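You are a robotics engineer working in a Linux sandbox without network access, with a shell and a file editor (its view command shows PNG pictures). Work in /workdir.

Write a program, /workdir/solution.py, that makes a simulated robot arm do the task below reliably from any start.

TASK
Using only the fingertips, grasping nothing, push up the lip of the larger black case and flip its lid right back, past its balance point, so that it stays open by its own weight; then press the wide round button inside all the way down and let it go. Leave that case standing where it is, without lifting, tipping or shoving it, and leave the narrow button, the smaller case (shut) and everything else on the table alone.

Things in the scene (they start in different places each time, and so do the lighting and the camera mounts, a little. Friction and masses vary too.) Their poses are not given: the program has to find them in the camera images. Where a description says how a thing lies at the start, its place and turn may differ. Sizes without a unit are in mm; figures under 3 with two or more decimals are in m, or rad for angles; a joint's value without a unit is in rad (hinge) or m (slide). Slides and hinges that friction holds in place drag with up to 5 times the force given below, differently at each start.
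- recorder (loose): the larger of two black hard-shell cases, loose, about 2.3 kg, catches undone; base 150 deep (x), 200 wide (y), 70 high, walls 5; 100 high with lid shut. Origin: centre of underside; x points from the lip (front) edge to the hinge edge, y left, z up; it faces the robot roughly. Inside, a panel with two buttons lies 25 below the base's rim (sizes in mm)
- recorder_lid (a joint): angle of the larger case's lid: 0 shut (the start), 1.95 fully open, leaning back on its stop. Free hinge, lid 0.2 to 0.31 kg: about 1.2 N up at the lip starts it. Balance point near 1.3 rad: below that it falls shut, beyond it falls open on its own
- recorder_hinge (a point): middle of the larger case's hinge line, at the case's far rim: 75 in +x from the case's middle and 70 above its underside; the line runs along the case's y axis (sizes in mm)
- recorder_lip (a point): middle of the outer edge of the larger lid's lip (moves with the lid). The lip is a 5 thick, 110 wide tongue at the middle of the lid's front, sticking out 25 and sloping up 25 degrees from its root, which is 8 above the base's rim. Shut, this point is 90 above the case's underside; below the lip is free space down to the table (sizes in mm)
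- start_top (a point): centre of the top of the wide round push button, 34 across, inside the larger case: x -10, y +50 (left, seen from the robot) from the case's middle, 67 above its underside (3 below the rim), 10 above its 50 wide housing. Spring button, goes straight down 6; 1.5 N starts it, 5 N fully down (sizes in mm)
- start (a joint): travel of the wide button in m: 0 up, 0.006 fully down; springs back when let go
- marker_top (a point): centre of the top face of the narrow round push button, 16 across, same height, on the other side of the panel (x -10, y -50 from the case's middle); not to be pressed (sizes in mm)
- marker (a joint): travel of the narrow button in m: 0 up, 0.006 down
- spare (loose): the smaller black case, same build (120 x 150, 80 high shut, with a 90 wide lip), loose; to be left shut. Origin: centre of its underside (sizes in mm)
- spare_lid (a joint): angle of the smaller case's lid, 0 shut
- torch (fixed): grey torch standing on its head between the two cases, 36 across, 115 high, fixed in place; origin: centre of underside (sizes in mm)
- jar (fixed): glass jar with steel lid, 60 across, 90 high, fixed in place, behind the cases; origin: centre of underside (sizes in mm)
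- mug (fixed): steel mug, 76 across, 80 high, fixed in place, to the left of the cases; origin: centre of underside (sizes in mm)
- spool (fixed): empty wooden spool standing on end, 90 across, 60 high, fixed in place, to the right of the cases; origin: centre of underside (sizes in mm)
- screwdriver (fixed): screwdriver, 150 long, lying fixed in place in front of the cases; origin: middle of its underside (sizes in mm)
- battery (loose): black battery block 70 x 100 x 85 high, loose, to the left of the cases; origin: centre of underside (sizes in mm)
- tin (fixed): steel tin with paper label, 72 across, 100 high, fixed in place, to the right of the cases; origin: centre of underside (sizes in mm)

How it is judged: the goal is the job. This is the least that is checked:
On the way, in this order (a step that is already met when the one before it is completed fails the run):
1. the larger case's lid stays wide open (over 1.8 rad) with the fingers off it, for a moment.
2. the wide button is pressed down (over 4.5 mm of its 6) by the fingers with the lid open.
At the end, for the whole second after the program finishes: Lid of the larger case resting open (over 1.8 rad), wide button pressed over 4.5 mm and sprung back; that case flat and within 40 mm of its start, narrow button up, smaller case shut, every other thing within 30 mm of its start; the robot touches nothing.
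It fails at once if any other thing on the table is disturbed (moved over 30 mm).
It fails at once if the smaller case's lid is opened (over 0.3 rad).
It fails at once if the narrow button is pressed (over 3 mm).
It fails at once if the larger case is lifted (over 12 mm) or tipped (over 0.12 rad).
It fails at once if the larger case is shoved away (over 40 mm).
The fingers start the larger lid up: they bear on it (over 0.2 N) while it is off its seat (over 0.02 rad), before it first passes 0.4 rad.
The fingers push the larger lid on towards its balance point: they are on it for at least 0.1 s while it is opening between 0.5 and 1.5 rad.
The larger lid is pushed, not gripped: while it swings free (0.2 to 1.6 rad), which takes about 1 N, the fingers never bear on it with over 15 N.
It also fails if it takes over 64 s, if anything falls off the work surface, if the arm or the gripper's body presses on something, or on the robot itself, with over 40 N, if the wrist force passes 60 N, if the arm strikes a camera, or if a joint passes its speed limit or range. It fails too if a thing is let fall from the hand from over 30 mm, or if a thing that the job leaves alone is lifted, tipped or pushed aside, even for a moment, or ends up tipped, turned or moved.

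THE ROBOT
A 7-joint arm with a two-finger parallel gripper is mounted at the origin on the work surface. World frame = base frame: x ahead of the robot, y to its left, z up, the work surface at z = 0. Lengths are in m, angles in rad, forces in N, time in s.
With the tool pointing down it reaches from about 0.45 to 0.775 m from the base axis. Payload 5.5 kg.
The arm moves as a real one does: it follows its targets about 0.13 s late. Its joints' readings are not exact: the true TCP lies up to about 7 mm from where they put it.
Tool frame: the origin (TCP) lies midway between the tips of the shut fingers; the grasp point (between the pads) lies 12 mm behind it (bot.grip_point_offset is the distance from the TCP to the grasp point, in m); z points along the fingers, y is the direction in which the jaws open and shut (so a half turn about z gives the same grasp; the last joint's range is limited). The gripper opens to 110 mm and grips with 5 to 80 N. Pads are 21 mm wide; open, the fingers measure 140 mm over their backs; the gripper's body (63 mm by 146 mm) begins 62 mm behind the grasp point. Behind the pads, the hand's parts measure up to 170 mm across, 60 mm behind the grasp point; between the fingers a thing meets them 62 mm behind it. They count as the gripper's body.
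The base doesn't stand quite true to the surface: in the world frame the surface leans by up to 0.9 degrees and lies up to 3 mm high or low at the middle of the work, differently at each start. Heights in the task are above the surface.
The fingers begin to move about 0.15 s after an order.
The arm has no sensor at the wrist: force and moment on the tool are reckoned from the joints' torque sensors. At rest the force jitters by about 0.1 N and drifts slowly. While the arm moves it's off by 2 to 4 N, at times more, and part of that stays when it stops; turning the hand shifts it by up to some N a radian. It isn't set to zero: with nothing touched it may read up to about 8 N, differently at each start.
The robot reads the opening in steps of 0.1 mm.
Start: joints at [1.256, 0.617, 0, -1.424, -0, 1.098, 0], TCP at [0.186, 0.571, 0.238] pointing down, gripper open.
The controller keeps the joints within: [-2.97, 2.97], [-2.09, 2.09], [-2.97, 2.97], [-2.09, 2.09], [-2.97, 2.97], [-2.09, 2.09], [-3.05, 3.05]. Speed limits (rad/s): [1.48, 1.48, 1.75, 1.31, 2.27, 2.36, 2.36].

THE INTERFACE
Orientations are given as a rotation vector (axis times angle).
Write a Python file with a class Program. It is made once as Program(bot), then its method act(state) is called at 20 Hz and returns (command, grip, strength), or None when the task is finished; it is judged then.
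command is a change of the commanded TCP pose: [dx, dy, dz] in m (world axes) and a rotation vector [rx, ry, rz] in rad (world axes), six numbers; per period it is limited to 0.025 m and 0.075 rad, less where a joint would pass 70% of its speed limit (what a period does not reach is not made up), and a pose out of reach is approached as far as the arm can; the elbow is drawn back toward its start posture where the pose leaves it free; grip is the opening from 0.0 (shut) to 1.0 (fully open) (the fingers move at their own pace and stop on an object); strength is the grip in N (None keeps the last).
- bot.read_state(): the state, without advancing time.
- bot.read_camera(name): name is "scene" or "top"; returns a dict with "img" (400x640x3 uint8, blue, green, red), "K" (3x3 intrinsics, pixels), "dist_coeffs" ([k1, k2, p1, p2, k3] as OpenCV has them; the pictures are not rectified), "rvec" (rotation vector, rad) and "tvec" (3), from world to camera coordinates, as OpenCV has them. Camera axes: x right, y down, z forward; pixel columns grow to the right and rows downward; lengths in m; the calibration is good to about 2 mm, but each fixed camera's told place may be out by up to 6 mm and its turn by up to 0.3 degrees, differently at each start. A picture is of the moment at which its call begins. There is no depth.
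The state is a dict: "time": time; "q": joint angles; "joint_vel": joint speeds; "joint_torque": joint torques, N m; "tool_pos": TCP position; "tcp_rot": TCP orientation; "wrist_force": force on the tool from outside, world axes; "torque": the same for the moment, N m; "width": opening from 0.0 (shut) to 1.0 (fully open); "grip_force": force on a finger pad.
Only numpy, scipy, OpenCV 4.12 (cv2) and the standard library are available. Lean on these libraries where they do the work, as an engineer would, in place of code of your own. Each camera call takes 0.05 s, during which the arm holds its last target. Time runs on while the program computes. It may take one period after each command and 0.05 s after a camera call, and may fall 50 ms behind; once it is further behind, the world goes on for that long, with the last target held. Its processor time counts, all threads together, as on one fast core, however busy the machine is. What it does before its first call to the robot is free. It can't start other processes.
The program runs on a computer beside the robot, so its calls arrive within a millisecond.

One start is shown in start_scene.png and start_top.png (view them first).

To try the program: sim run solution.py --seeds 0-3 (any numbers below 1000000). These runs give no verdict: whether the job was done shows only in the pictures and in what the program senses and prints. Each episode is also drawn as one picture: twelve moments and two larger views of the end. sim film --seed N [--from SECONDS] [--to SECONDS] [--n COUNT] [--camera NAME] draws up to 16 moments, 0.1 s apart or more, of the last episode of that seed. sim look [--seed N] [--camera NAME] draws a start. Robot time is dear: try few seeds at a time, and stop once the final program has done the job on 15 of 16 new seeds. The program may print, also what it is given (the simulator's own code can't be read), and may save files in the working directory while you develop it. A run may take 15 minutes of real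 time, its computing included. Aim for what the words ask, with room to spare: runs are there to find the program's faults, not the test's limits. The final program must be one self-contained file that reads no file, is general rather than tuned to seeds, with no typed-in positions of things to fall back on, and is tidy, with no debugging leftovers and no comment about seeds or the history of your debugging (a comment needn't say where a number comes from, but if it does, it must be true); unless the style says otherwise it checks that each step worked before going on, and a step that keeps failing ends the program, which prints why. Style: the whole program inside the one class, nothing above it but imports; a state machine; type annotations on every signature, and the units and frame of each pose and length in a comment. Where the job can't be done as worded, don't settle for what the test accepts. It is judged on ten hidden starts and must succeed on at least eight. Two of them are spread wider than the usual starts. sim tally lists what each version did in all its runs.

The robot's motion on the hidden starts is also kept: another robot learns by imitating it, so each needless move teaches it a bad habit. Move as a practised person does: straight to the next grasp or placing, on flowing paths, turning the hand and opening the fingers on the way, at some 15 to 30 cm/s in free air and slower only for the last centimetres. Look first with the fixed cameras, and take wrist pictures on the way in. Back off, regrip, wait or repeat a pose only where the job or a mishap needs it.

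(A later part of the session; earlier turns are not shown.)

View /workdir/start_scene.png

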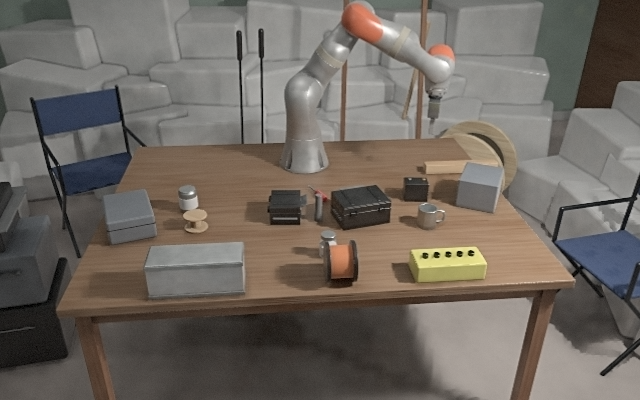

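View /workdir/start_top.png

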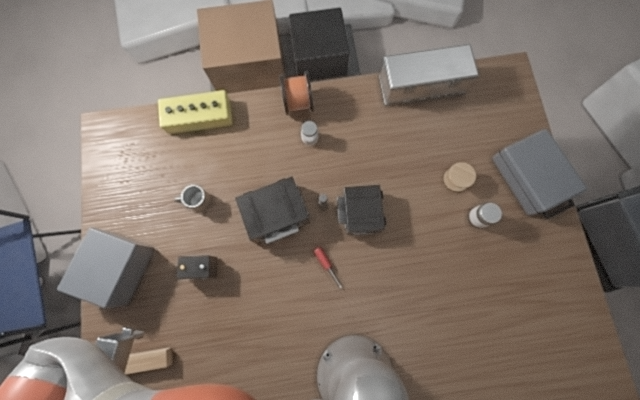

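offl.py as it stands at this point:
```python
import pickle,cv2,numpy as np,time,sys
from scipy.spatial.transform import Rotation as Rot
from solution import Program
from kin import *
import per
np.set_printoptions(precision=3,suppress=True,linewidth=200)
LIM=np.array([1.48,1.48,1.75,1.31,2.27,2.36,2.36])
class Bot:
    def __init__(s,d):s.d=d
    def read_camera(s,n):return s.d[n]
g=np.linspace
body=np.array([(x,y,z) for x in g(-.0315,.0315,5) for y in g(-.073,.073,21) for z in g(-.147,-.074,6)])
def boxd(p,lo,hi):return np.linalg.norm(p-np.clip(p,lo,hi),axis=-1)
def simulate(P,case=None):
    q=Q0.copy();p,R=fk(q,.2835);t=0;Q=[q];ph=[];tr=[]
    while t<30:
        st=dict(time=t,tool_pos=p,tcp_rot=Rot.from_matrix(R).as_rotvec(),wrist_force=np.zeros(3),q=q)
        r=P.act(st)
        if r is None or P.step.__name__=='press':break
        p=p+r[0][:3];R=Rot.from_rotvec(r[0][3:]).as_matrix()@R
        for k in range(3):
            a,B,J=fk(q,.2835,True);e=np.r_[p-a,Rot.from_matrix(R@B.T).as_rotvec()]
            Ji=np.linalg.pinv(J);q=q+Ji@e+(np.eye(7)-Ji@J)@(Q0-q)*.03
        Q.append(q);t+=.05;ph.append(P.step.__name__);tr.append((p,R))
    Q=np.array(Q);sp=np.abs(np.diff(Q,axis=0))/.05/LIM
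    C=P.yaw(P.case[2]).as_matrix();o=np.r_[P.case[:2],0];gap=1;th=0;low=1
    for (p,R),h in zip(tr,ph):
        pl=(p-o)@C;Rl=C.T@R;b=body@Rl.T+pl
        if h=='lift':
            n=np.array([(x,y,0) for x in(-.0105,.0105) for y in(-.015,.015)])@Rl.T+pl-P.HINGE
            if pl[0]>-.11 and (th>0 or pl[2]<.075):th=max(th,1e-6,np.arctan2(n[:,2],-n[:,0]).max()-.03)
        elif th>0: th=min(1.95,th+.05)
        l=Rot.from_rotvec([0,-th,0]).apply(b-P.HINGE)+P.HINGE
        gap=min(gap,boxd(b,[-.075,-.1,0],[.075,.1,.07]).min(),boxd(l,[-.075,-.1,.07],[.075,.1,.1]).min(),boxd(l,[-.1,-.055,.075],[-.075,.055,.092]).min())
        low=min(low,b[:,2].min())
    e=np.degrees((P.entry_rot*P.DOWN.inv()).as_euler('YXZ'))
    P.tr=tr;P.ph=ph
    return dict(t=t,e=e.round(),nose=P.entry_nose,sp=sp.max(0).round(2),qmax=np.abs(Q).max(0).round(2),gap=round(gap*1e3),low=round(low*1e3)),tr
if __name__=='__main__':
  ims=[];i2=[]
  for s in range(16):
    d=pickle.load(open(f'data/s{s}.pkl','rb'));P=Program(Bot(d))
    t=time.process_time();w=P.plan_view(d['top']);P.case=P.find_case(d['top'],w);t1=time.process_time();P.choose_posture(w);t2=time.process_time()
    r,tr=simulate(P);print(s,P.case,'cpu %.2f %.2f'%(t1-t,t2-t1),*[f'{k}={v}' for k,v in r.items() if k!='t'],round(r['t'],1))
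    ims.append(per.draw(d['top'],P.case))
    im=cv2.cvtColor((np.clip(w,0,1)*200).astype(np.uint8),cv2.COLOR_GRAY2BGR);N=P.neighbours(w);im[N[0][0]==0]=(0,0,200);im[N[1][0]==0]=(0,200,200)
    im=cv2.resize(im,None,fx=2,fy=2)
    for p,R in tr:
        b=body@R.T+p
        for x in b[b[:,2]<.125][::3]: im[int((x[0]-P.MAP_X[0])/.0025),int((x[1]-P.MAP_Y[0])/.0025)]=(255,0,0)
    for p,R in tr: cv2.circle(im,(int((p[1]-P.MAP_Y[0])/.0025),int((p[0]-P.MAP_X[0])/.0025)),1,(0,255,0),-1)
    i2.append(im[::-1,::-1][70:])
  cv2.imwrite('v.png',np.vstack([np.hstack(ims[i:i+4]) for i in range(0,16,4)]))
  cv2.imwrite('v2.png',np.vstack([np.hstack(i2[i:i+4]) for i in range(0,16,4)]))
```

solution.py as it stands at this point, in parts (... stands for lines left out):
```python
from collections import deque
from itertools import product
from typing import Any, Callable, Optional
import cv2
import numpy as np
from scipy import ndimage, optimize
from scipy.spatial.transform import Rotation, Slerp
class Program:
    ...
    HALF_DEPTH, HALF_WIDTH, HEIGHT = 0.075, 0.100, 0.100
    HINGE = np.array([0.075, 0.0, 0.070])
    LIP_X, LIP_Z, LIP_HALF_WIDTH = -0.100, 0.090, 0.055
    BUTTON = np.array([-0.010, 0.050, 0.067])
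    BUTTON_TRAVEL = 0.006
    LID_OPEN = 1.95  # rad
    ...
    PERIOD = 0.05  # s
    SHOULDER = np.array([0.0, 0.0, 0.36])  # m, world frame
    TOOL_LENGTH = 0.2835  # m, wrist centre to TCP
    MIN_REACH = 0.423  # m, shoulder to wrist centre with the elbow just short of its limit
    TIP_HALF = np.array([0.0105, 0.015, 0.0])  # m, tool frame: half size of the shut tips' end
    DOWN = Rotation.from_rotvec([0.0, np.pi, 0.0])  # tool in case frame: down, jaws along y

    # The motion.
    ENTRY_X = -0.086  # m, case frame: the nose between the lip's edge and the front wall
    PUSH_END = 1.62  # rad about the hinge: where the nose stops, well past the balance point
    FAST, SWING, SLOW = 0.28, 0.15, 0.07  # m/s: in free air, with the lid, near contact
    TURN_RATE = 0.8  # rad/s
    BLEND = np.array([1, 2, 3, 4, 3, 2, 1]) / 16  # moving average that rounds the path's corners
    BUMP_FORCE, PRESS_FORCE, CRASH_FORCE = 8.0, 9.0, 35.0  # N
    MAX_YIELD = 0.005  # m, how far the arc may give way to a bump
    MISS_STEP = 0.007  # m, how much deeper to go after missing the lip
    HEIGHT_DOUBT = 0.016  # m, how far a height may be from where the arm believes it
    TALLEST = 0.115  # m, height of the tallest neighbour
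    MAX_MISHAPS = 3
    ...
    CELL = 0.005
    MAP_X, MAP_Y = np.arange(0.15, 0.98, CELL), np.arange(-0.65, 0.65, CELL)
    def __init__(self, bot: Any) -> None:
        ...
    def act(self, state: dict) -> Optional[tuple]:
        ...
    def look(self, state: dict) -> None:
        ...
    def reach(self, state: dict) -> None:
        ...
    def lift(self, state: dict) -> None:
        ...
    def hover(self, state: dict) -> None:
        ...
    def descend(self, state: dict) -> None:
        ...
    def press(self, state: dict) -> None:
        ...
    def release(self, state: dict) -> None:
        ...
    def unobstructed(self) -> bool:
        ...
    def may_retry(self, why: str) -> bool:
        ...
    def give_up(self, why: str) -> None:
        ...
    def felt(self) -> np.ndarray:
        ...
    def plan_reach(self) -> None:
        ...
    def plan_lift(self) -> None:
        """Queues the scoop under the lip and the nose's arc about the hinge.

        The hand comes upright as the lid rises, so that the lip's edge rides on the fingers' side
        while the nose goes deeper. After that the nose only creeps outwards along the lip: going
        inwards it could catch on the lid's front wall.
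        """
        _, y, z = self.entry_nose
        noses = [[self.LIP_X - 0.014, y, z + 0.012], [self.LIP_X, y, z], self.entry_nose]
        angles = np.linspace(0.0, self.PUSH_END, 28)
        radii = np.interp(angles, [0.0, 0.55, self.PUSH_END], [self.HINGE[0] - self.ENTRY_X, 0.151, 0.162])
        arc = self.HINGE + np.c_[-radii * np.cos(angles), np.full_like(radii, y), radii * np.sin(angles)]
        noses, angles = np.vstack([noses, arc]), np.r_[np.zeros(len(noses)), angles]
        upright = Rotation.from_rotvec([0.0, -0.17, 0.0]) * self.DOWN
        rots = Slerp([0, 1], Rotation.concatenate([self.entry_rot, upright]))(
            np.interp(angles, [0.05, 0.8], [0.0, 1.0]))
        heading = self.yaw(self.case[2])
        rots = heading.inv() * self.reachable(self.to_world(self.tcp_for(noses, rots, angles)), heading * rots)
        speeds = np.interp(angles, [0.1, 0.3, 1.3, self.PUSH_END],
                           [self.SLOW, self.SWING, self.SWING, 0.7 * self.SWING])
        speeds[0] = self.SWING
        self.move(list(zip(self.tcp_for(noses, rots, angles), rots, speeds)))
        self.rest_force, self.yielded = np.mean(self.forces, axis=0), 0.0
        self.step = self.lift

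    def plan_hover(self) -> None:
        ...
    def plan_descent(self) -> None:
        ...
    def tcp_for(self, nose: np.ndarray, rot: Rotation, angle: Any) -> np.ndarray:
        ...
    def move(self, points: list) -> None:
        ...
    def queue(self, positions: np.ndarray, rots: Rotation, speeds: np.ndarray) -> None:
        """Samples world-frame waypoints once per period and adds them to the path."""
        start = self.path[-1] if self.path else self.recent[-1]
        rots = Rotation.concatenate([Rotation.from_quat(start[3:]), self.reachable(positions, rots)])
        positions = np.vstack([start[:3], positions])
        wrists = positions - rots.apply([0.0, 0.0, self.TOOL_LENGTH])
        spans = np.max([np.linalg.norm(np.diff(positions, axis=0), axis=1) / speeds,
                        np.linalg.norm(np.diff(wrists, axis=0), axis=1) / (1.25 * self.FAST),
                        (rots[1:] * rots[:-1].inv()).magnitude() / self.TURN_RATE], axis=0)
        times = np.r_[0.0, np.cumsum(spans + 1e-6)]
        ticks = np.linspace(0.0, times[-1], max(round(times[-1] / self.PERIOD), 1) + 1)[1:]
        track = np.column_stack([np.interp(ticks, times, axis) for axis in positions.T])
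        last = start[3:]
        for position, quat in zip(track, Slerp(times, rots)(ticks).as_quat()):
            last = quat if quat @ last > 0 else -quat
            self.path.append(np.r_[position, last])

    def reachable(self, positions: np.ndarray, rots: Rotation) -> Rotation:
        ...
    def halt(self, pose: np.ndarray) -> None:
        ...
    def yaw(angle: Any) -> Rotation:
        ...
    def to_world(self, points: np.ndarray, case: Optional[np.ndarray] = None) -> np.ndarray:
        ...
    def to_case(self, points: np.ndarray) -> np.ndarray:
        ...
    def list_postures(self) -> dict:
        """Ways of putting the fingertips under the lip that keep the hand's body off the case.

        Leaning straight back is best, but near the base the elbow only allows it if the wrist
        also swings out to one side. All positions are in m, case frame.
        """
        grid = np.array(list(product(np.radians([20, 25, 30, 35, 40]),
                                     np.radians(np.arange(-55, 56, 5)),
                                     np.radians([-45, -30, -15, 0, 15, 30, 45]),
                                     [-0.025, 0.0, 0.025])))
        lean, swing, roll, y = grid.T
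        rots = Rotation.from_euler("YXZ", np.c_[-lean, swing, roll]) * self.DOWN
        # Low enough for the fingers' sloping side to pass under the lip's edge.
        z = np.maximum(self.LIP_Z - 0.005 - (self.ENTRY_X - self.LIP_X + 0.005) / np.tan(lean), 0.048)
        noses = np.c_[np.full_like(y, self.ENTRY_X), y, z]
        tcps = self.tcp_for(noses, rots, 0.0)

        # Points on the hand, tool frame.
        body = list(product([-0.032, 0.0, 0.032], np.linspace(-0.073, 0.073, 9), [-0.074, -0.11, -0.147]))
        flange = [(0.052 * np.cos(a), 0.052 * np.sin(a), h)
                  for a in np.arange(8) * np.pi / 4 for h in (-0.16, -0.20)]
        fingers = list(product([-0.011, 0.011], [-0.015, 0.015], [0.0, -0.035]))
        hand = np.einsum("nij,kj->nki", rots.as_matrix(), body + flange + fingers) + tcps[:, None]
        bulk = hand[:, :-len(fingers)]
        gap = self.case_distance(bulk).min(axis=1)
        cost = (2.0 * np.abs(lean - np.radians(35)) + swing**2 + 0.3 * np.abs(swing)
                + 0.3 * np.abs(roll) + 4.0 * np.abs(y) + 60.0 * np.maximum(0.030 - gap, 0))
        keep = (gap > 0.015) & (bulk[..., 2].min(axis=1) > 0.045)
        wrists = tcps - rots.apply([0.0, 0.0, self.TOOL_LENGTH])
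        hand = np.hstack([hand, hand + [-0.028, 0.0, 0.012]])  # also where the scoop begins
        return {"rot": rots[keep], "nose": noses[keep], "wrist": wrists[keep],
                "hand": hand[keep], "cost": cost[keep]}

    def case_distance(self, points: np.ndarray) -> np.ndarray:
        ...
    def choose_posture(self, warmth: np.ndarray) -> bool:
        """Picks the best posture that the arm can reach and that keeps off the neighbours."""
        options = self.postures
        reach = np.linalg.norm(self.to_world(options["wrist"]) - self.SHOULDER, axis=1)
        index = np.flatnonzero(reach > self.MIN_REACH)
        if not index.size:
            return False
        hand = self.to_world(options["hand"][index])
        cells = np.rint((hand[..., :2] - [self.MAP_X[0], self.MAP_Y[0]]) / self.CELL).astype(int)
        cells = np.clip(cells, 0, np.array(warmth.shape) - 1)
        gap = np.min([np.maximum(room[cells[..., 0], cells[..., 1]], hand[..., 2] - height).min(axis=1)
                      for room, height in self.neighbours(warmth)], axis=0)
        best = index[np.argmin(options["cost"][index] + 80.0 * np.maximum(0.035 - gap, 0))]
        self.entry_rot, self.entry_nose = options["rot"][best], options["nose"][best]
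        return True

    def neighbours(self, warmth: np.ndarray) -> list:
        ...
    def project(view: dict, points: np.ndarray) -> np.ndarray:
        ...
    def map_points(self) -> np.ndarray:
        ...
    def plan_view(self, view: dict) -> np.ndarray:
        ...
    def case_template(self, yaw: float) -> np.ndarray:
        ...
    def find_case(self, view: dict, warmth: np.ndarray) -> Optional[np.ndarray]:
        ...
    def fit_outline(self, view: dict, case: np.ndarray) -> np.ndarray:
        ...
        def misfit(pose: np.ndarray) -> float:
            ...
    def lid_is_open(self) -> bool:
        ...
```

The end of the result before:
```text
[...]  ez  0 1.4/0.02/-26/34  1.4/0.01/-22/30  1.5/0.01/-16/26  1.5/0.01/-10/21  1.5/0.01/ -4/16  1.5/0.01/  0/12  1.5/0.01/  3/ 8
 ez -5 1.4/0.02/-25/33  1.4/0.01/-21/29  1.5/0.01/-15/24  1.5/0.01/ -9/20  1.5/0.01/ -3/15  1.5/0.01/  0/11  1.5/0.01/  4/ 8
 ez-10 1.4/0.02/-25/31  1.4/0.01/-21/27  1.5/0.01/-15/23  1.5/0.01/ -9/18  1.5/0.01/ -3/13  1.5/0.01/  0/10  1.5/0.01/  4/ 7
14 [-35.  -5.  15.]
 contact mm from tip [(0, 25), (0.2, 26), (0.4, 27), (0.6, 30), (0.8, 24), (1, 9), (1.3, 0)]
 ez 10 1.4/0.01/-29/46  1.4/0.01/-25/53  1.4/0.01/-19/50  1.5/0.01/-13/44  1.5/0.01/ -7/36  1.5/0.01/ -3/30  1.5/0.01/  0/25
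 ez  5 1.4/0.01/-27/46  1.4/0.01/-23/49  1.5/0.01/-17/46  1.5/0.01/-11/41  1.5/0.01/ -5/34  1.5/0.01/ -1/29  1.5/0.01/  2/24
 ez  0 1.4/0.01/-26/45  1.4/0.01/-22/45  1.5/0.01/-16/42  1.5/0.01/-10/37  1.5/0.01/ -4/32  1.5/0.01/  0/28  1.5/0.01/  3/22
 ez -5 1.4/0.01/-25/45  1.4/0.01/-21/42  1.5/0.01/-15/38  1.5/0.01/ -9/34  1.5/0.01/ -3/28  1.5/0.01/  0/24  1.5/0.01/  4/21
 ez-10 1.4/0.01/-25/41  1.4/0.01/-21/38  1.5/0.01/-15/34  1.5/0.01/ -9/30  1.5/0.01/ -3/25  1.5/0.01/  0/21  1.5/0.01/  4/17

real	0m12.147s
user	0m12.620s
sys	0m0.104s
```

```bash
cd /workdir; cat > fit.py <<'E'
from offl import *
def ctl(q,p,R,k,W,N,it):
    for _ in range(it):
        a,B,J=fk(q,.2835,True);e=np.r_[p-a,Rot.from_matrix(R@B.T).as_rotvec()]
        Ji=np.linalg.pinv(J);q=q+Ji@e+(np.eye(7)-Ji@J)@(W*(Q0-q))*k
    return q
for name,W in dict(all=np.ones(7),q3=np.eye(7)[2],no1=np.r_[0,1,1,1,1,1,1],no17=np.r_[0,1,1,1,1,1,0],no7=np.r_[1,1,1,1,1,1,0],arm=np.r_[0,1,1,1,0,0,0]).items():
  for k in(.01,.025,.05,.1,.2):
    out=[]
    for s in(2,3):
        L=pickle.load(open(f'data/r{s}.pkl','rb'))['log'];q=Q0.copy();E=[]
        for st,_,_ in L:
            q=ctl(q,st['tool_pos'],Rot.from_rotvec(st['tcp_rot']).as_matrix(),k/2,W,0,2);E.append(q-st['q'])
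        out.append(np.abs(E).max())
    print(name,k,np.array(out))
E
python3 fit.py
```

```text
all 0.01 [0.241 0.457]
all 0.025 [0.259 0.53 ]
all 0.05 [0.31  0.567]
all 0.1 [0.364 0.569]
all 0.2 [0.392 0.557]
q3 0.01 [0.054 0.318]
q3 0.025 [0.073 0.158]
q3 0.05 [0.188 0.056]
q3 0.1 [0.372 0.084]
q3 0.2 [0.595 0.165]
no1 0.01 [0.173 0.119]
no1 0.025 [0.224 0.542]
no1 0.05 [0.295 0.969]
no1 0.1 [0.351 1.309]
no1 0.2 [0.381 1.448]
no17 0.01 [0.055 0.161]
no17 0.025 [0.023 0.165]
no17 0.05 [0.078 0.33 ]
no17 0.1 [0.141 0.46 ]
no17 0.2 [0.192 0.546]
no7 0.01 [0.141 0.58 ]
no7 0.025 [0.151 0.661]
no7 0.05 [0.163 0.685]
no7 0.1 [0.169 0.682]
no7 0.2 [0.171 0.674]
arm 0.01 [0.054 0.314]
arm 0.025 [0.07  0.154]
arm 0.05 [0.184 0.057]
arm 0.1 [0.366 0.084]
arm 0.2 [0.592 0.164]
```

```bash
cd /workdir; sed -i 's/ENTRY_X = -0.086/ENTRY_X = -0.088/; s/0.151, 0.162\]/0.152, 0.163]/; s/PUSH_END = 1.62/PUSH_END = 1.68/' solution.py
sed -i 's/(np.eye(7)-Ji@J)@(Q0-q)\*.03/(np.eye(7)-Ji@J)@(WW*(Q0-q))\/3/; s/^g=np.linspace/g=np.linspace;WW=np.eye(7)[2]*.035/' offl.py
cat > sweep.py <<'E'
from offl import *
import offl,multiprocessing as mp
P0=Program(None)
def one(c):
    import copy
    P=Program.__new__(Program);P.__dict__=copy.deepcopy({k:v for k,v in P0.__dict__.items() if k not in('step','postures','templates')});P.postures=P0.postures
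    def look(st):
        P.case=np.array(c);w=np.ones((len(P.MAP_X),len(P.MAP_Y)));w[-4:,:4]=0;w[-4:,-4:]=2
        if P.choose_posture(w):P.plan_reach()
        else:P.step=None
    P.step=look;P.lid_is_open=lambda:True
    try:r,_=simulate(P)
    except Exception as e:return c,None
    return c,r
cs=[(r*np.cos(a),r*np.sin(a),y) for r in(.48,.51,.58,.65,.72) for a in(-.55,-.2,.2,.55) for y in(-.8,-.4,0,.4,.8)]
with mp.Pool(4) as p:R=p.map(one,cs)
n=0
for c,r in R:
    if r is None:print(np.array(c),'none');continue
    if r['sp'].max()>.62 or r['gap']<18 or r['qmax'][6]>2.8 or r['qmax'][3]>2.07:n+=1;print(np.array(c),r['e'],r['sp'],r['qmax'],r['gap'],r['low'],round(r['t'],1))
print(n,len(R))
E
OMP_NUM_THREADS=1 python3 sweep.py; python3 - <<'E'
import pickle,numpy as np
for s in(2,3):
    L=pickle.load(open(f'data/r{s}.pkl','rb'))['log'];S=np.array([l[2][:3] for l in L]);M=np.array([l[0]['tool_pos'] for l in L])
    I=np.arange(12,100);A=np.stack([(S[I-k]-S[I-1]).ravel() for k in range(2,8)],1);b=(M[I]-S[I-1]).ravel()
    w=np.linalg.lstsq(A,b,rcond=None)[0];print(1-w.sum(),w.round(2),np.abs(A@w-b).max())
    print(np.abs(np.mean([S[I-k] for k in(2,3,4,5)],0)-M[I]).max(),np.abs(np.mean([S[I-k] for k in(1,2,3,4,5,6)],0)-M[I]).max())
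E
```

```text
[ 0.409 -0.251 -0.8  ] [-30. -40.  15.] [0.58 0.44 0.26 0.32 0.37 0.19 0.46] [1.26 0.94 0.57 2.06 0.65 1.1  1.45] 15 46 8.0
[ 0.409 -0.251 -0.4  ] none
[ 0.47  -0.095 -0.8  ] [-35. -20.  15.] [0.69 0.43 0.31 0.31 0.38 0.17 0.48] [1.26 0.87 0.58 2.06 0.59 1.1  1.63] 37 67 7.0
[ 0.47  -0.095 -0.4  ] none
[ 0.47  -0.095  0.   ] none
[ 0.47   0.095 -0.8  ] [-35.  -5.   0.] [0.67 0.4  0.31 0.31 0.31 0.15 0.51] [1.38 0.84 0.58 2.06 0.52 1.1  2.09] 40 93 7.1
[ 0.47   0.095 -0.4  ] [-35. -20.  15.] [0.69 0.42 0.3  0.39 0.39 0.17 0.48] [1.37 0.86 0.51 2.06 0.64 1.1  1.68] 37 67 6.5
[0.47  0.095 0.   ] none
[0.47  0.095 0.4  ] none
[ 0.409  0.251 -0.4  ] [-35. -10.  -0.] [0.67 0.4  0.3  0.36 0.32 0.16 0.53] [1.63 0.83 0.5  2.06 0.55 1.1  2.07] 36 88 6.6
[0.409 0.251 0.   ] [-35. -25.  15.] [0.67 0.42 0.28 0.47 0.4  0.19 0.5 ] [1.62 0.86 0.44 2.06 0.69 1.1  1.69] 33 62 6.1
[0.409 0.251 0.4  ] none
[0.409 0.251 0.8  ] [-30.  40. -15.] [0.52 0.39 0.19 0.37 0.39 0.18 0.48] [1.26 0.86 0.25 2.06 1.01 1.13 1.76] 15 46 7.0
[ 0.435 -0.267  0.   ] [-35.  20. -15.] [0.63 0.34 0.26 0.43 0.5  0.14 0.57] [1.26 0.8  0.37 2.06 1.16 1.1  2.02] 37 67 8.4
[ 0.5   -0.101 -0.8  ] [-35. -15.  15.] [0.76 0.42 0.4  0.3  0.38 0.18 0.47] [1.26 0.88 0.62 2.06 0.59 1.1  1.59] 38 71 7.0
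[ 0.5   -0.101 -0.4  ] [-35. -40.  15.] [0.72 0.47 0.39 0.34 0.46 0.18 0.57] [1.26 0.96 0.57 2.06 0.78 1.1  1.57] 19 49 7.3
[ 0.5    0.101 -0.8  ] [-35.   0.   0.] [0.7  0.39 0.38 0.3  0.29 0.2  0.48] [1.38 0.87 0.64 2.04 0.51 1.1  2.06] 45 98 7.1
[ 0.5    0.101 -0.4  ] [-35. -15.  15.] [0.75 0.41 0.39 0.38 0.4  0.18 0.48] [1.35 0.87 0.56 2.06 0.66 1.1  1.65] 38 71 6.5
[0.5   0.101 0.   ] [-35. -40.  15.] [0.71 0.46 0.38 0.41 0.47 0.18 0.57] [1.39 0.95 0.51 2.06 0.82 1.1  1.61] 19 49 6.7
[0.5   0.101 0.8  ] [-35.  15. -15.] [0.64 0.34 0.28 0.44 0.48 0.15 0.55] [1.26 0.78 0.28 2.06 1.12 1.1  2.02] 38 71 7.1
[ 0.435  0.267 -0.4  ] [-35.  -5.   0.] [0.68 0.38 0.35 0.35 0.31 0.18 0.5 ] [1.63 0.85 0.55 2.02 0.55 1.1  2.05] 40 93 6.6
[0.435 0.267 0.   ] [-35. -20.  15.] [0.76 0.41 0.38 0.46 0.43 0.2  0.53] [1.62 0.86 0.49 2.06 0.71 1.1  1.67] 37 67 6.0
[ 0.494 -0.303 -0.8  ] [-35. -25.  15.] [0.98 0.51 0.65 0.38 0.46 0.24 0.59] [1.26 0.97 0.7  2.06 0.71 1.1  1.39] 34 62 7.8
[ 0.494 -0.303 -0.4  ] [-35.  30. -15.] [0.69 0.33 0.41 0.39 0.62 0.21 0.73] [1.26 0.82 0.5  2.06 1.46 1.1  1.88] 30 58 8.3
[ 0.494 -0.303  0.   ] [-35.  10.   0.] [0.67 0.29 0.4  0.46 0.54 0.22 0.75] [1.26 0.77 0.43 2.06 1.38 1.1  2.32] 36 87 8.3
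[ 0.568 -0.115 -0.8  ] [-35. -10.  -0.] [0.84 0.43 0.56 0.37 0.31 0.27 0.52] [1.26 0.92 0.73 2.06 0.5  1.1  1.65] 36 88 7.2
[ 0.568 -0.115 -0.4  ] [-35. -25.  15.] [1.06 0.53 0.74 0.4  0.5  0.26 0.64] [1.26 0.97 0.7  2.06 0.77 1.1  1.42] 33 62 7.1
[ 0.568 -0.115  0.   ] [-35.  25. -15.] [0.75 0.33 0.45 0.41 0.65 0.2  0.77] [1.26 0.8  0.46 2.06 1.45 1.1  1.9 ] 33 62 7.6
[ 0.568 -0.115  0.4  ] [-35.  10.   0.] [0.66 0.3  0.39 0.46 0.49 0.2  0.69] [1.26 0.77 0.39 2.06 1.28 1.1  2.3 ] 36 88 7.7
[ 0.568  0.115 -0.4  ] [-35. -10.  -0.] [0.84 0.42 0.57 0.37 0.33 0.27 0.54] [1.31 0.9  0.68 2.06 0.57 1.1  1.71] 36 88 6.7
[0.568 0.115 0.   ] [-35. -25.  15.] [1.05 0.51 0.72 0.4  0.51 0.26 0.66] [1.29 0.95 0.67 2.06 0.83 1.1  1.48] 33 62 6.4
[0.568 0.115 0.4  ] [-35.  25. -15.] [0.79 0.35 0.48 0.41 0.65 0.2  0.77] [1.26 0.8  0.42 2.06 1.41 1.1  1.88] 33 62 6.9
[0.568 0.115 0.8  ] [-35.  10.   0.] [0.69 0.32 0.42 0.46 0.48 0.21 0.69] [1.26 0.78 0.34 2.06 1.21 1.1  2.26] 36 88 6.9
[ 0.494  0.303 -0.4  ] [-35.   0.   0.] [0.64 0.34 0.39 0.29 0.25 0.23 0.42] [1.58 0.91 0.62 1.91 0.47 1.1  1.9 ] 45 98 6.6
[0.494 0.303 0.   ] [-35. -10.  -0.] [0.91 0.43 0.64 0.43 0.36 0.28 0.58] [1.57 0.9  0.65 2.06 0.64 1.1  1.74] 36 87 6.2
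[0.494 0.303 0.4  ] [-35. -30.  15.] [0.97 0.49 0.64 0.53 0.53 0.27 0.68] [1.56 0.95 0.6  2.06 0.96 1.1  1.57] 30 58 5.9
[0.494 0.303 0.8  ] [-35.  25. -15.] [0.78 0.37 0.46 0.42 0.58 0.19 0.71] [1.26 0.82 0.36 2.06 1.29 1.1  1.85] 34 62 6.5
[ 0.554 -0.34  -0.8  ] [-35. -10.  -0.] [0.88 0.41 0.72 0.55 0.21 0.44 0.39] [1.26 0.94 0.74 2.06 0.3  1.1  0.97] 36 88 8.1
[ 0.554 -0.34  -0.4  ] [-35.  15.  -0.] [0.96 0.28 0.81 0.56 0.98 0.37 1.2 ] [1.26 0.92 0.53 2.06 1.86 1.1  2.29] 31 83 8.2
[ 0.554 -0.34   0.   ] [-35.   0.   0.] [0.73 0.26 0.59 0.53 0.6  0.34 0.8 ] [1.26 0.88 0.44 2.06 1.6  1.1  2.46] 45 98 8.5
[ 0.637 -0.129 -0.8  ] [-35.   0.   0.] [0.68 0.35 0.51 0.49 0.17 0.4  0.33] [1.26 0.97 0.76 2.02 0.23 1.1  1.28] 45 98 7.2
[ 0.637 -0.129 -0.4  ] [-35. -10.  -0.] [0.91 0.41 0.76 0.56 0.22 0.46 0.39] [1.26 0.94 0.69 2.06 0.32 1.1  0.9 ] 35 88 7.4
[ 0.637 -0.129  0.   ] [-35.  10.   0.] [1.54 0.51 1.44 0.56 2.16 0.52 2.19] [1.26 0.91 0.49 2.06 2.   1.1  2.5 ] 35 88 7.6
[ 0.637 -0.129  0.4  ] [-35.   0.   0.] [0.71 0.27 0.57 0.53 0.52 0.33 0.72] [1.26 0.88 0.4  2.02 1.39 1.1  2.35] 45 98 7.8
[ 0.637  0.129 -0.4  ] [-35.   0.   0.] [0.71 0.39 0.54 0.49 0.19 0.39 0.36] [1.26 0.97 0.73 2.02 0.3  1.1  1.34] 45 98 6.7
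[0.637 0.129 0.   ] [-35. -10.  -0.] [0.95 0.42 0.81 0.56 0.24 0.46 0.42] [1.26 0.94 0.69 2.06 0.37 1.1  0.95] 35 88 6.6
[0.637 0.129 0.4  ] [-35.  10.   0.] [2.61 1.24 2.64 0.56 0.86 1.2  1.34] [1.26 1.04 0.9  2.06 1.4  1.1  2.  ] 35 88 6.8
[0.637 0.129 0.8  ] [-35.   0.   0.] [0.78 0.31 0.63 0.53 0.47 0.34 0.68] [1.26 0.88 0.47 2.02 1.21 1.1  2.22] 45 98 7.0
[0.554 0.34  0.   ] [-35.   0.   0.] [0.75 0.45 0.59 0.51 0.2  0.41 0.42] [1.52 0.97 0.72 2.05 0.33 1.1  1.31] 45 98 6.2
[0.554 0.34  0.4  ] [-35. -15.   0.] [1.14 0.51 0.98 0.56 0.32 0.44 0.54] [1.42 0.96 0.75 2.06 0.52 1.1  1.11] 31 83 6.0
[0.554 0.34  0.8  ] [-35.  10.   0.] [1.35 0.61 1.26 0.55 0.56 0.48 0.86] [1.26 0.98 0.8  2.06 1.1  1.1  1.81] 36 88 6.1
[ 0.614 -0.376 -0.8  ] [-35.   0.   0.] [0.26 0.24 0.15 0.66 0.05 0.52 0.08] [1.26 1.09 0.5  2.02 0.15 1.22 0.37] 45 98 8.3
[ 0.614 -0.376 -0.4  ] [-35.   0.   0.] [0.86 0.32 0.89 0.67 0.24 0.56 0.39] [1.26 1.05 0.47 2.05 0.65 1.23 0.94] 45 98 8.5
[ 0.614 -0.376  0.   ] [-35.   0.   0.] [0.59 0.28 0.53 0.7  0.41 0.37 0.61] [1.26 1.02 0.4  1.86 1.21 1.24 2.04] 45 98 8.7
[ 0.614 -0.376  0.4  ] [-35.   0.   0.] [0.39 0.27 0.26 0.66 0.26 0.22 0.38] [1.26 0.99 0.28 1.57 0.87 1.26 2.01] 45 98 9.0
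[ 0.706 -0.143 -0.4  ] [-35.   0.   0.] [0.26 0.25 0.1  0.67 0.05 0.53 0.07] [1.26 1.09 0.41 2.04 0.14 1.22 0.27] 45 98 7.5
[ 0.706 -0.143  0.   ] [-35.   0.   0.] [0.88 0.35 0.89 0.67 0.25 0.55 0.41] [1.26 1.05 0.51 2.04 0.64 1.23 1.03] 45 98 7.7
[ 0.706 -0.143  0.4  ] [-35.   0.   0.] [0.58 0.29 0.5  0.7  0.37 0.36 0.55] [1.26 1.01 0.35 1.83 1.06 1.24 1.96] 45 98 8.0
[ 0.706 -0.143  0.8  ] [-35.   0.   0.] [0.39 0.26 0.25 0.65 0.24 0.21 0.36] [1.26 1.   0.23 1.55 0.79 1.26 1.98] 45 98 8.2
[0.706 0.143 0.   ] [-35.   0.   0.] [0.23 0.28 0.15 0.67 0.05 0.52 0.1 ] [1.26 1.09 0.39 2.04 0.09 1.22 0.33] 45 98 6.7
[0.706 0.143 0.4  ] [-35.   0.   0.] [0.81 0.36 0.75 0.67 0.21 0.54 0.35] [1.26 1.04 0.48 2.04 0.52 1.22 0.91] 45 98 6.9
[0.706 0.143 0.8  ] [-35.   0.   0.] [0.61 0.29 0.54 0.7  0.33 0.37 0.52] [1.26 1.01 0.38 1.83 0.92 1.24 1.84] 45 98 7.1
[0.614 0.376 0.4  ] [-35.   0.   0.] [0.2  0.28 0.15 0.67 0.05 0.53 0.1 ] [1.26 1.08 0.29 2.05 0.07 1.22 0.25] 45 98 6.0
[0.614 0.376 0.8  ] [-35.   0.   0.] [0.84 0.38 0.69 0.66 0.23 0.52 0.39] [1.26 1.04 0.51 2.02 0.46 1.22 0.95] 45 98 6.2
58 100
-0.07282631928962968 [ 0.48  0.3   0.04  0.16 -0.01  0.1 ] 0.0004904077646681465
0.0014306063479480324 0.0014027912292987332
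-0.11478883004539053 [ 0.57  0.12  0.39 -0.4   0.57 -0.14] 0.00039631600204557103
0.0015247648055736057 0.0016707146680962487
```

```bash
cd /workdir; python3 - <<'E'
s=open('solution.py').read()
s=s.replace("np.arange(-55, 56, 5)","np.arange(-60, 61, 5)").replace("[20, 25, 30, 35, 40]","[15, 20, 25, 30, 35, 40]").replace("[-45, -30, -15, 0, 15, 30, 45]","[-30, -20, -10, 0, 10, 20, 30]").replace("[-0.025, 0.0, 0.025]","[-0.030, -0.015, 0.0, 0.015, 0.030]")
s=s.replace("        gap = self.case_distance(bulk).min(axis=1)\n","        gap, lowest = self.case_distance(bulk).min(axis=1), bulk[..., 2].min(axis=1)\n")
s=s.replace("+ 60.0 * np.maximum(0.030 - gap, 0))","\n                + 60.0 * np.maximum(0.030 - gap, 0) + 30.0 * np.maximum(0.050 - lowest, 0))").replace("np.abs(y) \n","np.abs(y)\n")
s=s.replace("(gap > 0.015) & (bulk[..., 2].min(axis=1) > 0.045)","(gap > 0.010) & (lowest > 0.022)")
s=s.replace('''        reach = np.linalg.norm(self.to_world(options["wrist"]) - self.SHOULDER, axis=1)
        index = np.flatnonzero(reach > self.MIN_REACH)
''','''        wrists = self.to_world(options["wrist"]) - self.SHOULDER
        index = np.flatnonzero(np.linalg.norm(wrists, axis=1) > self.MIN_REACH)
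''')
s=s.replace('''        best = index[np.argmin(options["cost"][index] + 80.0 * np.maximum(0.035 - gap, 0))]
''','''        # With the tool near the arm's upright plane it would line up with the forearm as it comes
        # upright, and the wrist's joints would have to spin.
        sideways = np.cross([0.0, 0.0, 1.0], wrists[index])
        fingers = (self.yaw(self.case[2]) * options["rot"][index]).apply([0.0, 0.0, 1.0])
        skew = np.abs(np.sum(fingers * sideways, axis=1)) / np.linalg.norm(sideways, axis=1)
        best = index[np.argmin(options["cost"][index] + 80.0 * np.maximum(0.035 - gap, 0)
                               + 4.0 * np.maximum(0.45 - skew, 0))]
''')
s=s.replace("(1.25 * self.FAST)","np.minimum(2 * speeds, 0.32).clip(0.26)").replace("np.minimum(2 * speeds, 0.32).clip(0.26)","self.WRIST_SPEED").replace("    TURN_RATE = 0.8  # rad/s\n","    WRIST_SPEED, TURN_RATE = 0.28, 0.7  # m/s and rad/s at most, to spare the joints\n")
open('solution.py','w').write(s)
E
sed -i 's/>.62/>.68/' sweep.py; OMP_NUM_THREADS=1 python3 sweep.py; python3 offl.py
```

```text
[ 0.47  -0.095 -0.4  ] [-35. -45.  10.] [0.52 0.42 0.23 0.33 0.34 0.18 0.45] [1.26 0.97 0.52 2.06 0.74 1.1  1.7 ] 14 45 7.8
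[ 0.47  -0.095  0.   ] [-35.  45. -10.] [0.44 0.35 0.16 0.35 0.35 0.17 0.46] [1.26 0.9  0.36 2.06 1.12 1.29 2.  ] 14 45 8.9
[0.47  0.095 0.   ] [-35. -45.  10.] [0.51 0.41 0.22 0.4  0.34 0.18 0.46] [1.42 0.96 0.46 2.06 0.78 1.1  1.73] 14 45 7.3
[0.47  0.095 0.4  ] [-35.  45. -10.] [0.45 0.35 0.17 0.35 0.35 0.18 0.46] [1.26 0.9  0.32 2.06 1.09 1.24 1.98] 14 45 8.2
[0.435 0.267 0.   ] [-35. -20.  10.] [0.71 0.38 0.36 0.42 0.42 0.19 0.54] [1.58 0.85 0.47 2.06 0.74 1.1  1.77] 33 70 6.5
[ 0.494 -0.303 -0.8  ] [-35. -20.  20.] [0.87 0.47 0.6  0.36 0.39 0.24 0.45] [1.26 0.96 0.71 2.06 0.69 1.1  1.28] 38 63 7.9
[ 0.494 -0.303  0.   ] [-35.  10.   0.] [0.63 0.28 0.38 0.46 0.51 0.21 0.71] [1.26 0.77 0.43 2.06 1.38 1.1  2.32] 36 87 8.6
[ 0.568 -0.115 -0.8  ] [-35. -10.  -0.] [0.79 0.41 0.54 0.36 0.31 0.26 0.5 ] [1.26 0.91 0.7  2.06 0.54 1.1  1.68] 36 88 7.6
[ 0.568 -0.115 -0.4  ] [-35. -25.  20.] [0.85 0.48 0.57 0.37 0.42 0.23 0.5 ] [1.26 0.97 0.67 2.06 0.8  1.1  1.37] 37 59 7.3
[ 0.568  0.115 -0.4  ] [-35. -10.  -0.] [0.8  0.4  0.54 0.36 0.32 0.25 0.52] [1.29 0.9  0.66 2.06 0.6  1.1  1.74] 36 88 7.1
[0.568 0.115 0.   ] [-35. -25.  20.] [0.84 0.46 0.56 0.37 0.43 0.23 0.51] [1.29 0.95 0.64 2.06 0.86 1.1  1.42] 37 59 6.5
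[0.494 0.303 0.   ] [-35. -10.  -0.] [0.87 0.42 0.61 0.38 0.35 0.27 0.56] [1.56 0.89 0.64 2.06 0.66 1.1  1.76] 36 87 6.5
[0.494 0.303 0.4  ] [-35. -30.  20.] [0.79 0.44 0.51 0.49 0.45 0.24 0.54] [1.56 0.94 0.57 2.06 0.98 1.1  1.52] 33 54 6.1
[ 0.554 -0.34  -0.8  ] [-35. -15.   0.] [0.91 0.46 0.74 0.51 0.26 0.38 0.46] [1.26 0.97 0.79 2.06 0.4  1.1  1.15] 32 83 8.1
[ 0.554 -0.34  -0.4  ] [-35.  15.  -0.] [0.92 0.27 0.78 0.54 0.96 0.36 1.19] [1.26 0.92 0.53 2.06 1.85 1.1  2.29] 31 83 8.3
[ 0.637 -0.129 -0.4  ] [-35. -15.   0.] [0.97 0.48 0.8  0.52 0.27 0.4  0.46] [1.26 0.96 0.75 2.06 0.43 1.1  1.1 ] 32 83 7.4
[ 0.637 -0.129  0.   ] [-35.  15.  -0.] [0.87 0.29 0.71 0.52 0.76 0.34 1.01] [1.26 0.91 0.5  2.06 1.75 1.1  2.3 ] 32 83 7.8
[ 0.637 -0.129  0.4  ] [-35.   0.   0.] [0.69 0.27 0.55 0.53 0.5  0.32 0.7 ] [1.26 0.88 0.4  2.02 1.39 1.1  2.35] 45 98 8.0
[ 0.637  0.129 -0.4  ] [-35.   0.   0.] [0.7  0.38 0.54 0.47 0.19 0.38 0.35] [1.26 0.97 0.73 2.02 0.32 1.1  1.36] 45 98 7.0
[0.637 0.129 0.   ] [-35. -15.   0.] [1.01 0.49 0.85 0.52 0.28 0.4  0.49] [1.26 0.97 0.76 2.06 0.48 1.1  1.16] 32 83 6.7
[0.637 0.129 0.4  ] [-35.  15.  -0.] [0.98 0.31 0.82 0.52 0.7  0.35 0.99] [1.26 0.91 0.46 2.06 1.75 1.1  2.37] 32 83 7.1
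[0.637 0.129 0.8  ] [-35.   0.   0.] [0.76 0.3  0.62 0.53 0.46 0.33 0.67] [1.26 0.88 0.46 2.02 1.22 1.1  2.23] 45 98 7.3
[0.554 0.34  0.   ] [-35.  -5.   0.] [0.74 0.41 0.58 0.46 0.23 0.34 0.42] [1.52 0.97 0.7  2.   0.45 1.1  1.46] 40 93 6.5
[0.554 0.34  0.4  ] [-35. -15.   0.] [1.11 0.51 0.96 0.54 0.3  0.42 0.52] [1.42 0.96 0.76 2.06 0.54 1.1  1.13] 31 83 6.2
[0.554 0.34  0.8  ] [-35.  15.  -0.] [0.94 0.37 0.78 0.51 0.55 0.33 0.83] [1.26 0.9  0.62 2.06 1.38 1.1  2.15] 32 83 6.6
[ 0.614 -0.376 -0.8  ] [-35. -15.   0.] [0.71 0.35 0.6  0.57 0.19 0.4  0.39] [1.26 1.09 0.74 1.93 0.32 1.22 1.02] 32 83 8.3
[ 0.614 -0.376 -0.4  ] [-35.  15.  -0.] [0.72 0.25 0.65 0.63 0.6  0.37 0.85] [1.26 1.06 0.52 1.98 1.64 1.24 2.08] 32 83 8.5
[ 0.614 -0.376  0.   ] [-35.   5.   0.] [0.51 0.28 0.41 0.7  0.37 0.31 0.54] [1.26 1.02 0.4  1.81 1.15 1.24 1.96] 40 93 8.8
[ 0.706 -0.143 -0.4  ] [-35. -15.   0.] [0.73 0.35 0.63 0.59 0.19 0.41 0.38] [1.26 1.09 0.73 1.96 0.31 1.22 0.95] 32 83 7.6
[ 0.706 -0.143  0.   ] [-35.  15.  -0.] [0.7  0.27 0.62 0.65 0.51 0.36 0.76] [1.26 1.05 0.48 1.96 1.44 1.24 1.98] 32 83 7.9
[ 0.706 -0.143  0.4  ] [-35.   0.   0.] [0.57 0.29 0.49 0.7  0.36 0.34 0.54] [1.26 1.01 0.35 1.83 1.06 1.24 1.96] 45 98 8.1
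[0.706 0.143 0.   ] [-35. -15.   0.] [0.75 0.37 0.65 0.59 0.2  0.41 0.4 ] [1.26 1.09 0.72 1.96 0.35 1.22 0.99] 32 83 6.8
[0.706 0.143 0.4  ] [-35.  15.  -0.] [0.78 0.32 0.7  0.65 0.46 0.36 0.72] [1.26 1.05 0.49 1.96 1.24 1.23 1.86] 32 83 7.1
[0.706 0.143 0.8  ] [-35.   0.   0.] [0.6  0.29 0.53 0.7  0.32 0.35 0.51] [1.26 1.01 0.38 1.83 0.92 1.24 1.85] 45 98 7.3
[0.614 0.376 0.4  ] [-35. -15.   0.] [0.79 0.44 0.7  0.6  0.21 0.43 0.4 ] [1.36 1.08 0.71 1.98 0.38 1.22 0.95] 32 83 6.2
[0.614 0.376 0.8  ] [-35.  15.  -0.] [0.76 0.35 0.67 0.66 0.38 0.36 0.63] [1.26 1.04 0.52 1.93 1.01 1.23 1.68] 32 83 6.5
36 100
0 [ 0.527  0.283 -0.387] cpu 0.12 0.05 e=[-35.   0.   0.] nose=[-0.088 -0.03   0.061] sp=[0.71 0.36 0.47 0.32 0.27 0.26 0.44] qmax=[1.53 0.9  0.66 2.01 0.52 1.1  1.87] gap=45 low=98 7.0
1 [ 0.594 -0.211  0.374] cpu 0.11 0.05 e=[-35.   0.   0.] nose=[-0.088  0.     0.061] sp=[0.6  0.25 0.42 0.51 0.45 0.27 0.62] qmax=[1.26 0.84 0.38 1.98 1.28 1.1  2.33] gap=45 low=98 8.4
2 [0.508 0.29  0.14 ] cpu 0.12 0.03 e=[-35. -25.   0.] nose=[-0.088 -0.03   0.061] sp=[0.88 0.45 0.59 0.4  0.45 0.23 0.67] qmax=[1.48 0.91 0.6  2.06 0.83 1.1  1.79] gap=13 low=72 6.7
3 [ 0.471 -0.233 -0.258] cpu 0.12 0.02 e=[-35.  35. -20.] nose=[-0.088 -0.03   0.061] sp=[0.56 0.33 0.28 0.37 0.49 0.2  0.53] qmax=[1.26 0.85 0.42 2.06 1.29 1.15 1.82] gap=26 low=50 9.1
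4 [ 0.627  0.105 -0.159] cpu 0.12 0.04 e=[-35. -10.  -0.] nose=[-0.088  0.     0.061] sp=[0.94 0.45 0.76 0.5  0.27 0.38 0.46] qmax=[1.26 0.94 0.72 2.06 0.45 1.1  1.24] gap=36 low=88 6.8
5 [ 0.563 -0.225 -0.106] cpu 0.08 0.02 e=[-35.  15.  -0.] nose=[-0.088 -0.03   0.061] sp=[0.72 0.28 0.51 0.46 0.63 0.27 0.85] qmax=[1.26 0.83 0.48 2.06 1.55 1.1  2.23] gap=37 low=83 8.3
6 [0.473 0.262 0.021] cpu 0.08 0.02 e=[-35. -20.  10.] nose=[-0.088  0.015  0.061] sp=[0.73 0.4  0.42 0.4  0.41 0.19 0.53] qmax=[1.54 0.87 0.52 2.06 0.77 1.1  1.71] gap=33 low=71 6.5
7 [ 0.603 -0.203 -0.121] cpu 0.10 0.04 e=[-35.  15. -10.] nose=[-0.088  0.     0.061] sp=[0.78 0.28 0.61 0.5  0.77 0.31 0.92] qmax=[1.26 0.89 0.48 2.06 1.73 1.1  2.09] gap=31 low=76 8.0
8 [0.49  0.272 0.413] cpu 0.08 0.01 e=[-35. -35.  30.] nose=[-0.088  0.03   0.061] sp=[0.68 0.45 0.4  0.49 0.43 0.22 0.46] qmax=[1.51 0.95 0.5  2.06 1.05 1.1  1.43] gap=32 low=43 6.4
9 [ 0.442 -0.239  0.197] cpu 0.08 0.02 e=[-35.  15.  -0.] nose=[-0.088 -0.015  0.061] sp=[0.59 0.31 0.26 0.42 0.44 0.14 0.63] qmax=[1.26 0.77 0.35 2.06 1.11 1.1  2.34] gap=36 low=83 8.8
10 [ 0.566  0.163 -0.203] cpu 0.08 0.02 e=[-35. -10.  10.] nose=[-0.088  0.     0.061] sp=[0.87 0.43 0.62 0.39 0.35 0.28 0.47] qmax=[1.31 0.91 0.68 2.06 0.63 1.1  1.5 ] gap=35 low=80 6.6
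11 [ 0.539  0.173 -0.807] cpu 0.08 0.04 e=[-35.   0.   0.] nose=[-0.088  0.     0.061] sp=[0.53 0.31 0.29 0.2  0.22 0.16 0.36] qmax=[1.35 0.93 0.57 1.8  0.43 1.1  1.99] gap=45 low=98 7.5
12 [ 0.57  -0.234 -0.128] cpu 0.08 0.03 e=[-35.  15. -20.] nose=[-0.088  0.     0.061] sp=[0.67 0.29 0.46 0.46 0.66 0.25 0.71] qmax=[1.26 0.84 0.45 2.06 1.63 1.1  1.91] gap=31 low=68 8.3
13 [ 0.525 -0.095  0.151] cpu 0.08 0.01 e=[-35.  25. -20.] nose=[-0.088 -0.03   0.061] sp=[0.58 0.32 0.28 0.41 0.49 0.16 0.52] qmax=[1.26 0.81 0.38 2.06 1.28 1.1  1.85] gap=36 low=58 8.5
14 [ 0.585 -0.257  0.325] cpu 0.08 0.04 e=[-35.  -5.   0.] nose=[-0.088  0.03   0.061] sp=[0.74 0.28 0.58 0.45 0.61 0.32 0.79] qmax=[1.26 0.85 0.4  2.06 1.6  1.1  2.65] gap=43 low=93 8.3
15 [ 0.514  0.141 -0.265] cpu 0.08 0.02 e=[-35. -15.   0.] nose=[-0.088  0.03   0.061] sp=[0.79 0.41 0.49 0.33 0.38 0.21 0.58] qmax=[1.39 0.87 0.57 2.06 0.68 1.1  1.85] gap=37 low=82 6.9
```

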